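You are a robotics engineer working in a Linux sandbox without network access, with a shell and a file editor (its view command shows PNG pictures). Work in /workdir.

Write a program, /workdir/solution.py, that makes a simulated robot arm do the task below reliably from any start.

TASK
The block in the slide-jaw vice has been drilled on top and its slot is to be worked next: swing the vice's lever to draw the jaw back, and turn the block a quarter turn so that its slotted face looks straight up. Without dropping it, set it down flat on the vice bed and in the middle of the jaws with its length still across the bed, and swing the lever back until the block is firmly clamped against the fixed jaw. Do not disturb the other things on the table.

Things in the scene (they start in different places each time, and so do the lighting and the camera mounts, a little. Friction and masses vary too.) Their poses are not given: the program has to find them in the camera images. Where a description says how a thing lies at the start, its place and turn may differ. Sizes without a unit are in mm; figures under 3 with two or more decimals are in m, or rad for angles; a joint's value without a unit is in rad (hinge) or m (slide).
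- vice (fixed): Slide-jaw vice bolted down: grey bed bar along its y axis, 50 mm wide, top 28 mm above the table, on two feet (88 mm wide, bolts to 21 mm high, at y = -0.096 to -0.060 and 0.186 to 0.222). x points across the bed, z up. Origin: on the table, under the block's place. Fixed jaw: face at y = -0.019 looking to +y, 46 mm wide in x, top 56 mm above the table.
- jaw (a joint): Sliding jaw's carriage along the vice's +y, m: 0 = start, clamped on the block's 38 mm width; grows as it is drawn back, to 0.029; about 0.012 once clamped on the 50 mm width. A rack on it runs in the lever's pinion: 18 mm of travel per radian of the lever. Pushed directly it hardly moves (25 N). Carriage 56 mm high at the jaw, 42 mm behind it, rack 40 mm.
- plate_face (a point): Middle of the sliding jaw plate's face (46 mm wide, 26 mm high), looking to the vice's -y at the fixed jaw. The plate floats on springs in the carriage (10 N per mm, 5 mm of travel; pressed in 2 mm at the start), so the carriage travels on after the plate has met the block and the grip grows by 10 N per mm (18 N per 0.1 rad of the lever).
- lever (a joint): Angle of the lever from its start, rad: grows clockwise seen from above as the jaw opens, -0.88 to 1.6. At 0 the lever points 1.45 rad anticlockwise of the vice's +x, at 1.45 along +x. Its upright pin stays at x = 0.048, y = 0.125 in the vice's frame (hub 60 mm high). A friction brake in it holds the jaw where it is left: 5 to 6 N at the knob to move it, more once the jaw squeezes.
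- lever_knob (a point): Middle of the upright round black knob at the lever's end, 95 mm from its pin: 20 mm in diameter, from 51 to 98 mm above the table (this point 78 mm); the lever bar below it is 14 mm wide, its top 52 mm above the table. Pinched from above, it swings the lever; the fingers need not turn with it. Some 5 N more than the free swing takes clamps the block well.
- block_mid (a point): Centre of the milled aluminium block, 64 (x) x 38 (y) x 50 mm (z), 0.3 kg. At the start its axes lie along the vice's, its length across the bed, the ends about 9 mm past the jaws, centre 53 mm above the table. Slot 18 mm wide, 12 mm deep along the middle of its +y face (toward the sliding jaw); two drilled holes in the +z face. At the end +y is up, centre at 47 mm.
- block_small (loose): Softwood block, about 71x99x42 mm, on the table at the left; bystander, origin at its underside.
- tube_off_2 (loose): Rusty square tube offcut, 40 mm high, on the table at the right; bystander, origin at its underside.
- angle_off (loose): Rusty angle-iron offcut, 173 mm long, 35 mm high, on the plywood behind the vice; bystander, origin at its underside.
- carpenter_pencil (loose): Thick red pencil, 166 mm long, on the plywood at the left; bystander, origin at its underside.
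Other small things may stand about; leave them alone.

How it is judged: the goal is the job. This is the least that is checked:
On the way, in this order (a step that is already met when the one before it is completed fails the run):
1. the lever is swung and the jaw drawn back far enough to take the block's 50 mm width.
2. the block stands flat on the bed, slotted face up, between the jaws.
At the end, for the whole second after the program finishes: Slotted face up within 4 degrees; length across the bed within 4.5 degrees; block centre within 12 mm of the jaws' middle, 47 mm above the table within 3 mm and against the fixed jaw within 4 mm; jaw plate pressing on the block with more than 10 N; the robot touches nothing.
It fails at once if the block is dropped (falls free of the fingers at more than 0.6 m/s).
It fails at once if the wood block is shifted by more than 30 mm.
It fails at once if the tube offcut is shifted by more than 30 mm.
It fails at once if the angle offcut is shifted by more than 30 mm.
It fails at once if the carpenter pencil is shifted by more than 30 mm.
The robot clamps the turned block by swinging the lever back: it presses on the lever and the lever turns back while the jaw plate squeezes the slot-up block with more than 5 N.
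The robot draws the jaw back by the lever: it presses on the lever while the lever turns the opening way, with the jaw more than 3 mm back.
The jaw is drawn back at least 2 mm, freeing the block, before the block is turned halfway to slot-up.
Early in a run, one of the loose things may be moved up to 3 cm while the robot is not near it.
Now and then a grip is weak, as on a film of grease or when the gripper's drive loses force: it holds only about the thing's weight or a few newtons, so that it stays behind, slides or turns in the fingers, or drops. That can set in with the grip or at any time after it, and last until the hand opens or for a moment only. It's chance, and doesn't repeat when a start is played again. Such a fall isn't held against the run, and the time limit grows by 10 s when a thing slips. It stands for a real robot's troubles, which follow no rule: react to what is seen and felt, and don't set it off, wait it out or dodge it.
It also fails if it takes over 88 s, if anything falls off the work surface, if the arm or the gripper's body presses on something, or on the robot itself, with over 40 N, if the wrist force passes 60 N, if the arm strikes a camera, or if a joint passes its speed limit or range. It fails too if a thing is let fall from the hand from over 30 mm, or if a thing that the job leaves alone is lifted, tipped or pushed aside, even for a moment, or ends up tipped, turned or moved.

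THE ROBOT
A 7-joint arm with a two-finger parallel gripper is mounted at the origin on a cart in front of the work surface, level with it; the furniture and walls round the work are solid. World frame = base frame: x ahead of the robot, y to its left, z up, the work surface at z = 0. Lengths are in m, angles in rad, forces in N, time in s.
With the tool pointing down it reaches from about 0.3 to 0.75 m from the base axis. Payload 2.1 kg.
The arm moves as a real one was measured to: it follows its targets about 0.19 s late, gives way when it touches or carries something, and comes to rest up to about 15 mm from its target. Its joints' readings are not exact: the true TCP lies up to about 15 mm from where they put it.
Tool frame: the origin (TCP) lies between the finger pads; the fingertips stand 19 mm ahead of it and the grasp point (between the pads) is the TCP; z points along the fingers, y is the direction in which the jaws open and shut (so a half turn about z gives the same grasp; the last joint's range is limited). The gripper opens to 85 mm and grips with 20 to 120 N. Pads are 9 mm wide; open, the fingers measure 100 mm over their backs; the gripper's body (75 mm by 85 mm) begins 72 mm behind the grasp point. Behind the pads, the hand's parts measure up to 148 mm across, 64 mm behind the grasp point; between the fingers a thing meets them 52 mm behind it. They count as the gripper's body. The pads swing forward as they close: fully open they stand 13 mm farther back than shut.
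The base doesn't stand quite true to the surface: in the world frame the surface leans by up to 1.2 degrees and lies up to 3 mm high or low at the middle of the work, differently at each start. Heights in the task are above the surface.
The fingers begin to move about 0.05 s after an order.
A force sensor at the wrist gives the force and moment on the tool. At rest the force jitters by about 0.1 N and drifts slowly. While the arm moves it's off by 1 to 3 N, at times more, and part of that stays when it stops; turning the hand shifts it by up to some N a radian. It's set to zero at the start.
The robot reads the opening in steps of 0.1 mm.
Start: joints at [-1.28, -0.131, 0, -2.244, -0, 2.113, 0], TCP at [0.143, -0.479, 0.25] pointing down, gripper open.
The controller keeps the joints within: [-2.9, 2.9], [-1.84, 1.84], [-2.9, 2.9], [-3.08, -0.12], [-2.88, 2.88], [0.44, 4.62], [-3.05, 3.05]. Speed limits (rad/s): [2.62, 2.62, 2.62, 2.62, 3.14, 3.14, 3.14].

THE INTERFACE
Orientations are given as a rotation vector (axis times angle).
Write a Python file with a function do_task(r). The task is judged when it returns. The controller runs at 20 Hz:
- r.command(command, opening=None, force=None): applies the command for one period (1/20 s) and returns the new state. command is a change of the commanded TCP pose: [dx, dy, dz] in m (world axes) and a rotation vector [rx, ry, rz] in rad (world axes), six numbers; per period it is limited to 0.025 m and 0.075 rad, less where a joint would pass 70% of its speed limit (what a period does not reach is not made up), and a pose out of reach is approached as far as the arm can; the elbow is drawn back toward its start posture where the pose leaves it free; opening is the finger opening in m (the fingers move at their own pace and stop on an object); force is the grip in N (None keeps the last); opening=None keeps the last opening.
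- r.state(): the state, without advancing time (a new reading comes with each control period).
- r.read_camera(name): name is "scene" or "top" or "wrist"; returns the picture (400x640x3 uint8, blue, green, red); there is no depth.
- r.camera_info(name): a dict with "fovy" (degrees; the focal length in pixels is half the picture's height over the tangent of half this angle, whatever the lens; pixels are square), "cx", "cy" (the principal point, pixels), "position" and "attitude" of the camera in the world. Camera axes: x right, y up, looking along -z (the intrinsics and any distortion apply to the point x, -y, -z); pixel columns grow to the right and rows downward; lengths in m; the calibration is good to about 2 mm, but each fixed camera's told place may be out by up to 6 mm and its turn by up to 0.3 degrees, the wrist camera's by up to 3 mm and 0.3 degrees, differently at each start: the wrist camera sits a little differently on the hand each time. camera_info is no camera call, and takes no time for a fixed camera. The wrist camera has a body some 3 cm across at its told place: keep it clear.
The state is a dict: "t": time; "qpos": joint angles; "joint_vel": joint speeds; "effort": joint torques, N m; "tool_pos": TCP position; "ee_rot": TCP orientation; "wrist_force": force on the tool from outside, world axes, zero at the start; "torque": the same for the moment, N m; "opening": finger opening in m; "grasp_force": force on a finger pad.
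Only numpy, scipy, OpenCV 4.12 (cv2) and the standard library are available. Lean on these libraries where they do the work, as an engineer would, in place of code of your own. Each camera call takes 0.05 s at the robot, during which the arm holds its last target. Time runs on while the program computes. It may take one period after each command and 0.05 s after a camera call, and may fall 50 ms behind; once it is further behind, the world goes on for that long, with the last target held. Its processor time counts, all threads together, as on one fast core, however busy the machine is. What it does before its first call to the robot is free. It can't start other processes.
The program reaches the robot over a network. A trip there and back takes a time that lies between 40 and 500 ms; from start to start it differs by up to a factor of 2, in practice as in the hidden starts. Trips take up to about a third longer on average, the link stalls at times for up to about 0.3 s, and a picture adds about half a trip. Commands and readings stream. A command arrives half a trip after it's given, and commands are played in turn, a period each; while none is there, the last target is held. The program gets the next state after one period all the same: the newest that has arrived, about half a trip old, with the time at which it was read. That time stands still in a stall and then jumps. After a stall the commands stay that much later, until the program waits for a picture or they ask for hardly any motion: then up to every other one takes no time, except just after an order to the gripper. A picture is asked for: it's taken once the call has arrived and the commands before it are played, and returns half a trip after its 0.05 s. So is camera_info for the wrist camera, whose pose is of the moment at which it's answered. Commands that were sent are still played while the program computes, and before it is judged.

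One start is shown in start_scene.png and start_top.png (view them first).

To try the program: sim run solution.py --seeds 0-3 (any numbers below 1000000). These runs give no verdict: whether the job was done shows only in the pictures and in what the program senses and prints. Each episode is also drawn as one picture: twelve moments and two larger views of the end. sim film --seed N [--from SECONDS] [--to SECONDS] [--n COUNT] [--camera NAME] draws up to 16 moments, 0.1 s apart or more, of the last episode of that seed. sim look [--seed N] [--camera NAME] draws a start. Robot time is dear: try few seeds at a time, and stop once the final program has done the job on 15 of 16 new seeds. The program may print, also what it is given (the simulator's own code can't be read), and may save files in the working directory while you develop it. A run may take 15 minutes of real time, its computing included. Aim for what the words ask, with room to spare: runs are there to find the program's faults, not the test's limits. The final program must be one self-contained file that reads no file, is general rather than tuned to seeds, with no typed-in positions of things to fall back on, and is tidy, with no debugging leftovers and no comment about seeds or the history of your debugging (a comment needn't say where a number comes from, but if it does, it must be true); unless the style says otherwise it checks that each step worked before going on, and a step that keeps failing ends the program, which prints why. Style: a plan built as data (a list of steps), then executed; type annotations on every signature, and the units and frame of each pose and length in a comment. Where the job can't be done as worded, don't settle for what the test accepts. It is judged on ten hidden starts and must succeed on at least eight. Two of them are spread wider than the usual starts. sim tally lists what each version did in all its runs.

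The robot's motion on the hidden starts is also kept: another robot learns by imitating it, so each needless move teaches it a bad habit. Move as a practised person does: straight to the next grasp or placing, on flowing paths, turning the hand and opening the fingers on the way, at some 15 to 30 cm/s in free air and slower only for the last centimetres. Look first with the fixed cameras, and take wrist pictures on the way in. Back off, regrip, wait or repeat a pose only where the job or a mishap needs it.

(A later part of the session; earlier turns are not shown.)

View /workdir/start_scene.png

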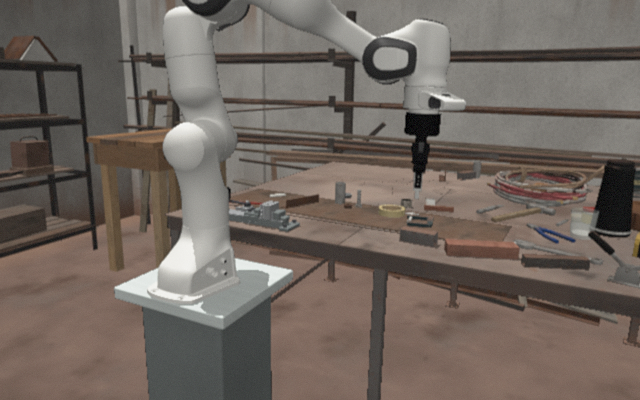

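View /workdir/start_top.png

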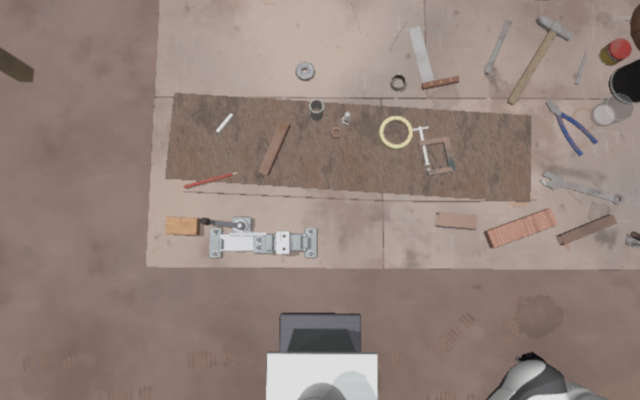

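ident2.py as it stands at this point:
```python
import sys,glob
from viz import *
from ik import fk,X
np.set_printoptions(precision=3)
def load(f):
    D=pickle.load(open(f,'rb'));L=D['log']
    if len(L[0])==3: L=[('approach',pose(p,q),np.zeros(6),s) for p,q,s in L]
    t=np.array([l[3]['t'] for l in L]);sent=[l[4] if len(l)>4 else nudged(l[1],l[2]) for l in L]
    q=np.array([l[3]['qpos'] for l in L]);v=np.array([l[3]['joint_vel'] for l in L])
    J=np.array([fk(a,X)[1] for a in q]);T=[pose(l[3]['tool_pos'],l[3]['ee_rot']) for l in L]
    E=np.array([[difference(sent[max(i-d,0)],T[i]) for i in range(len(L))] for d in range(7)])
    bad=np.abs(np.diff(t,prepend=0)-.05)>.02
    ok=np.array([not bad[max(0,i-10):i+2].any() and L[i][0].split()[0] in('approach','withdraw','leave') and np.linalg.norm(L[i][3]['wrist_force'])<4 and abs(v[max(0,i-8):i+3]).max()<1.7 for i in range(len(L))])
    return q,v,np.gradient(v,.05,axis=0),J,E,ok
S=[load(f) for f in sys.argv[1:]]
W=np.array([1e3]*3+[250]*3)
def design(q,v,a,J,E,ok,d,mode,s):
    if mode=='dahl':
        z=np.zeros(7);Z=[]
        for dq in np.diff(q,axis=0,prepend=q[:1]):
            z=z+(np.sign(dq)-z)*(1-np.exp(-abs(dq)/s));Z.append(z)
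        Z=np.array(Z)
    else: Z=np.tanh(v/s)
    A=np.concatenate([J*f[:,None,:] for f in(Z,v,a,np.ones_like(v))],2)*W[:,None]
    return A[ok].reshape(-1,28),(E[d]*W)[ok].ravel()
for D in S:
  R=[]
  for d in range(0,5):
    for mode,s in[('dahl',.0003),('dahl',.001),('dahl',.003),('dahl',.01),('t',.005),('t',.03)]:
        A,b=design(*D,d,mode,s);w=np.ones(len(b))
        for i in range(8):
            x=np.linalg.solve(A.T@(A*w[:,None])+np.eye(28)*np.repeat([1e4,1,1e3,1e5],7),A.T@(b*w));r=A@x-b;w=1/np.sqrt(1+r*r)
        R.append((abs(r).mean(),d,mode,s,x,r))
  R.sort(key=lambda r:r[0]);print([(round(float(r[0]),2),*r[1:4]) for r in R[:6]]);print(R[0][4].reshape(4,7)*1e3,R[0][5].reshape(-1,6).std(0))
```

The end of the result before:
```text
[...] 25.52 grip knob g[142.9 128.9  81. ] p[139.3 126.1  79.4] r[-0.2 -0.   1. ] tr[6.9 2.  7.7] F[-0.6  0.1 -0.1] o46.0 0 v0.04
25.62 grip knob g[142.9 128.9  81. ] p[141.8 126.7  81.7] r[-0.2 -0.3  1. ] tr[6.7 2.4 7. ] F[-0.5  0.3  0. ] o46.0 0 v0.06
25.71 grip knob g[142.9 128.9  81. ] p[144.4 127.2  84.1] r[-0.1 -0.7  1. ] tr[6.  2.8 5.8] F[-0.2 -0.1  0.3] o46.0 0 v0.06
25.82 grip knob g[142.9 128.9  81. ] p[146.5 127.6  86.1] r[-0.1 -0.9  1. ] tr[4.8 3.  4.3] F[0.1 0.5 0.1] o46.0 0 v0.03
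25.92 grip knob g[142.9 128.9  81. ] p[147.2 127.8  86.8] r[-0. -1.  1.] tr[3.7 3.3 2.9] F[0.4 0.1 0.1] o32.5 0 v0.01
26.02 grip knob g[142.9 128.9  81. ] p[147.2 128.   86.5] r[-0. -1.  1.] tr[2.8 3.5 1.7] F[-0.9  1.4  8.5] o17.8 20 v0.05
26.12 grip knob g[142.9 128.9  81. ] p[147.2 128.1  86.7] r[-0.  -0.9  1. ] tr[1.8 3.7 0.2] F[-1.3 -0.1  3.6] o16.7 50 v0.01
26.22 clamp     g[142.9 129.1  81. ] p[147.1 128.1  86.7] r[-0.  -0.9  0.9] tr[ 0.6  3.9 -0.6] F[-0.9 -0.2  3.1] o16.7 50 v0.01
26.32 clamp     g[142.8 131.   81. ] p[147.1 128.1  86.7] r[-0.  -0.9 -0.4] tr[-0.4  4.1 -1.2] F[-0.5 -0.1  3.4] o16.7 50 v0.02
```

```bash
cd /workdir; sed -i "s/ and L\[i\]\[0\].split()\[0\] in('approach','withdraw','leave')/ and max(l[3]['grasp_force'] for l in L[max(0,i-5):i+2])==0/" ident2.py; sed '/^for D in S/,$d' ident2.py > ident3.py; cat >> ident3.py <<'E'
def solve(A,b):
    w=np.ones(len(b));x0=np.repeat([.008,.12,0,0],7);P=np.eye(28)*np.repeat([1e4,300,1e4,1e6],7)
    for i in range(8):
        x=x0+np.linalg.solve(A.T@(A*w[:,None])+P,A.T@((b-A@x0)*w));r=A@x-b;w=1/np.sqrt(1+r*r)
    return x,r
for D in S:
  for d in (2,3,4):
    x,r=solve(*design(*D,d,'dahl',.001));print(d,abs(r).mean(),r.reshape(-1,6).std(0));print((x.reshape(4,7)*1e3).round(1))
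E
python3 ident3.py data/b_467094.pkl data/probe.pkl
```

```text
2 3.9556248201758084 [8.493 6.272 7.457 3.961 3.231 7.508]
[[  0.8   3.2  -0.9   4.8  11.5   6.9   4.8]
 [143.8 223.2 137.9 208.6 203.2 235.3 255.8]
 [ 18.   14.9  10.5  12.6   9.8  14.5  11.5]
 [  3.1  -6.9  -3.4   0.2  -1.5  -6.1   5.4]]
3 3.6718703897410534 [7.921 6.573 6.037 3.518 2.871 6.595]
[[  1.    4.   -0.7   5.   12.5   8.    5.5]
 [ 91.6 183.3  83.  167.4 162.8 187.5 210.6]
 [ 13.4  10.9   3.9   8.5   5.    8.4   3.9]
 [  2.8  -7.1  -3.1  -0.1  -1.5  -6.6   6. ]]
4 3.49166091657917 [7.539 6.81  5.136 3.301 2.596 5.801]
[[  1.1   4.7  -0.5   5.3  13.4   9.3   6.8]
 [ 39.9 140.1  27.1 123.7 121.2 134.8 164.5]
 [ 11.9   7.3  -1.    5.2   2.1   4.5  -0.3]
 [  2.5  -7.3  -2.9  -0.3  -1.3  -7.2   6.4]]
2 1.3907789177095817 [2.09  1.307 3.582 1.957 2.447 1.057]
[[  5.3  14.9  -0.5  10.9  22.9  11.   24.1]
 [141.7 211.2 160.8 215.2 161.5 148.6 154.8]
 [ 10.4  15.4  13.4  12.    2.2   5.6   8.2]
 [ -0.7  -6.5  -0.6   2.3  -1.2  -0.7   0.9]]
3 1.3242803169175745 [1.907 1.111 3.443 1.998 2.216 1.014]
[[  5.2  14.2   0.   10.6  23.   11.2  24.1]
 [ 94.1 171.  108.3 175.4 112.5  99.1 106.2]
 [  6.2   8.9   9.6   5.5  -1.2   1.7   3.5]
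 [ -0.7  -6.1  -0.4   2.4  -1.3  -0.5   0.9]]
4 1.2903162989229877 [1.765 1.051 3.333 2.078 2.036 0.989]
[[  5.4  13.9   0.4  10.4  23.1  11.4  24.3]
 [ 44.4 126.6  56.9 131.2  62.6  47.9  56.4]
 [  3.    3.2   6.9  -0.3  -3.4  -1.1   0.3]
 [ -0.8  -5.9  -0.2   2.4  -1.3  -0.4   0.9]]
```

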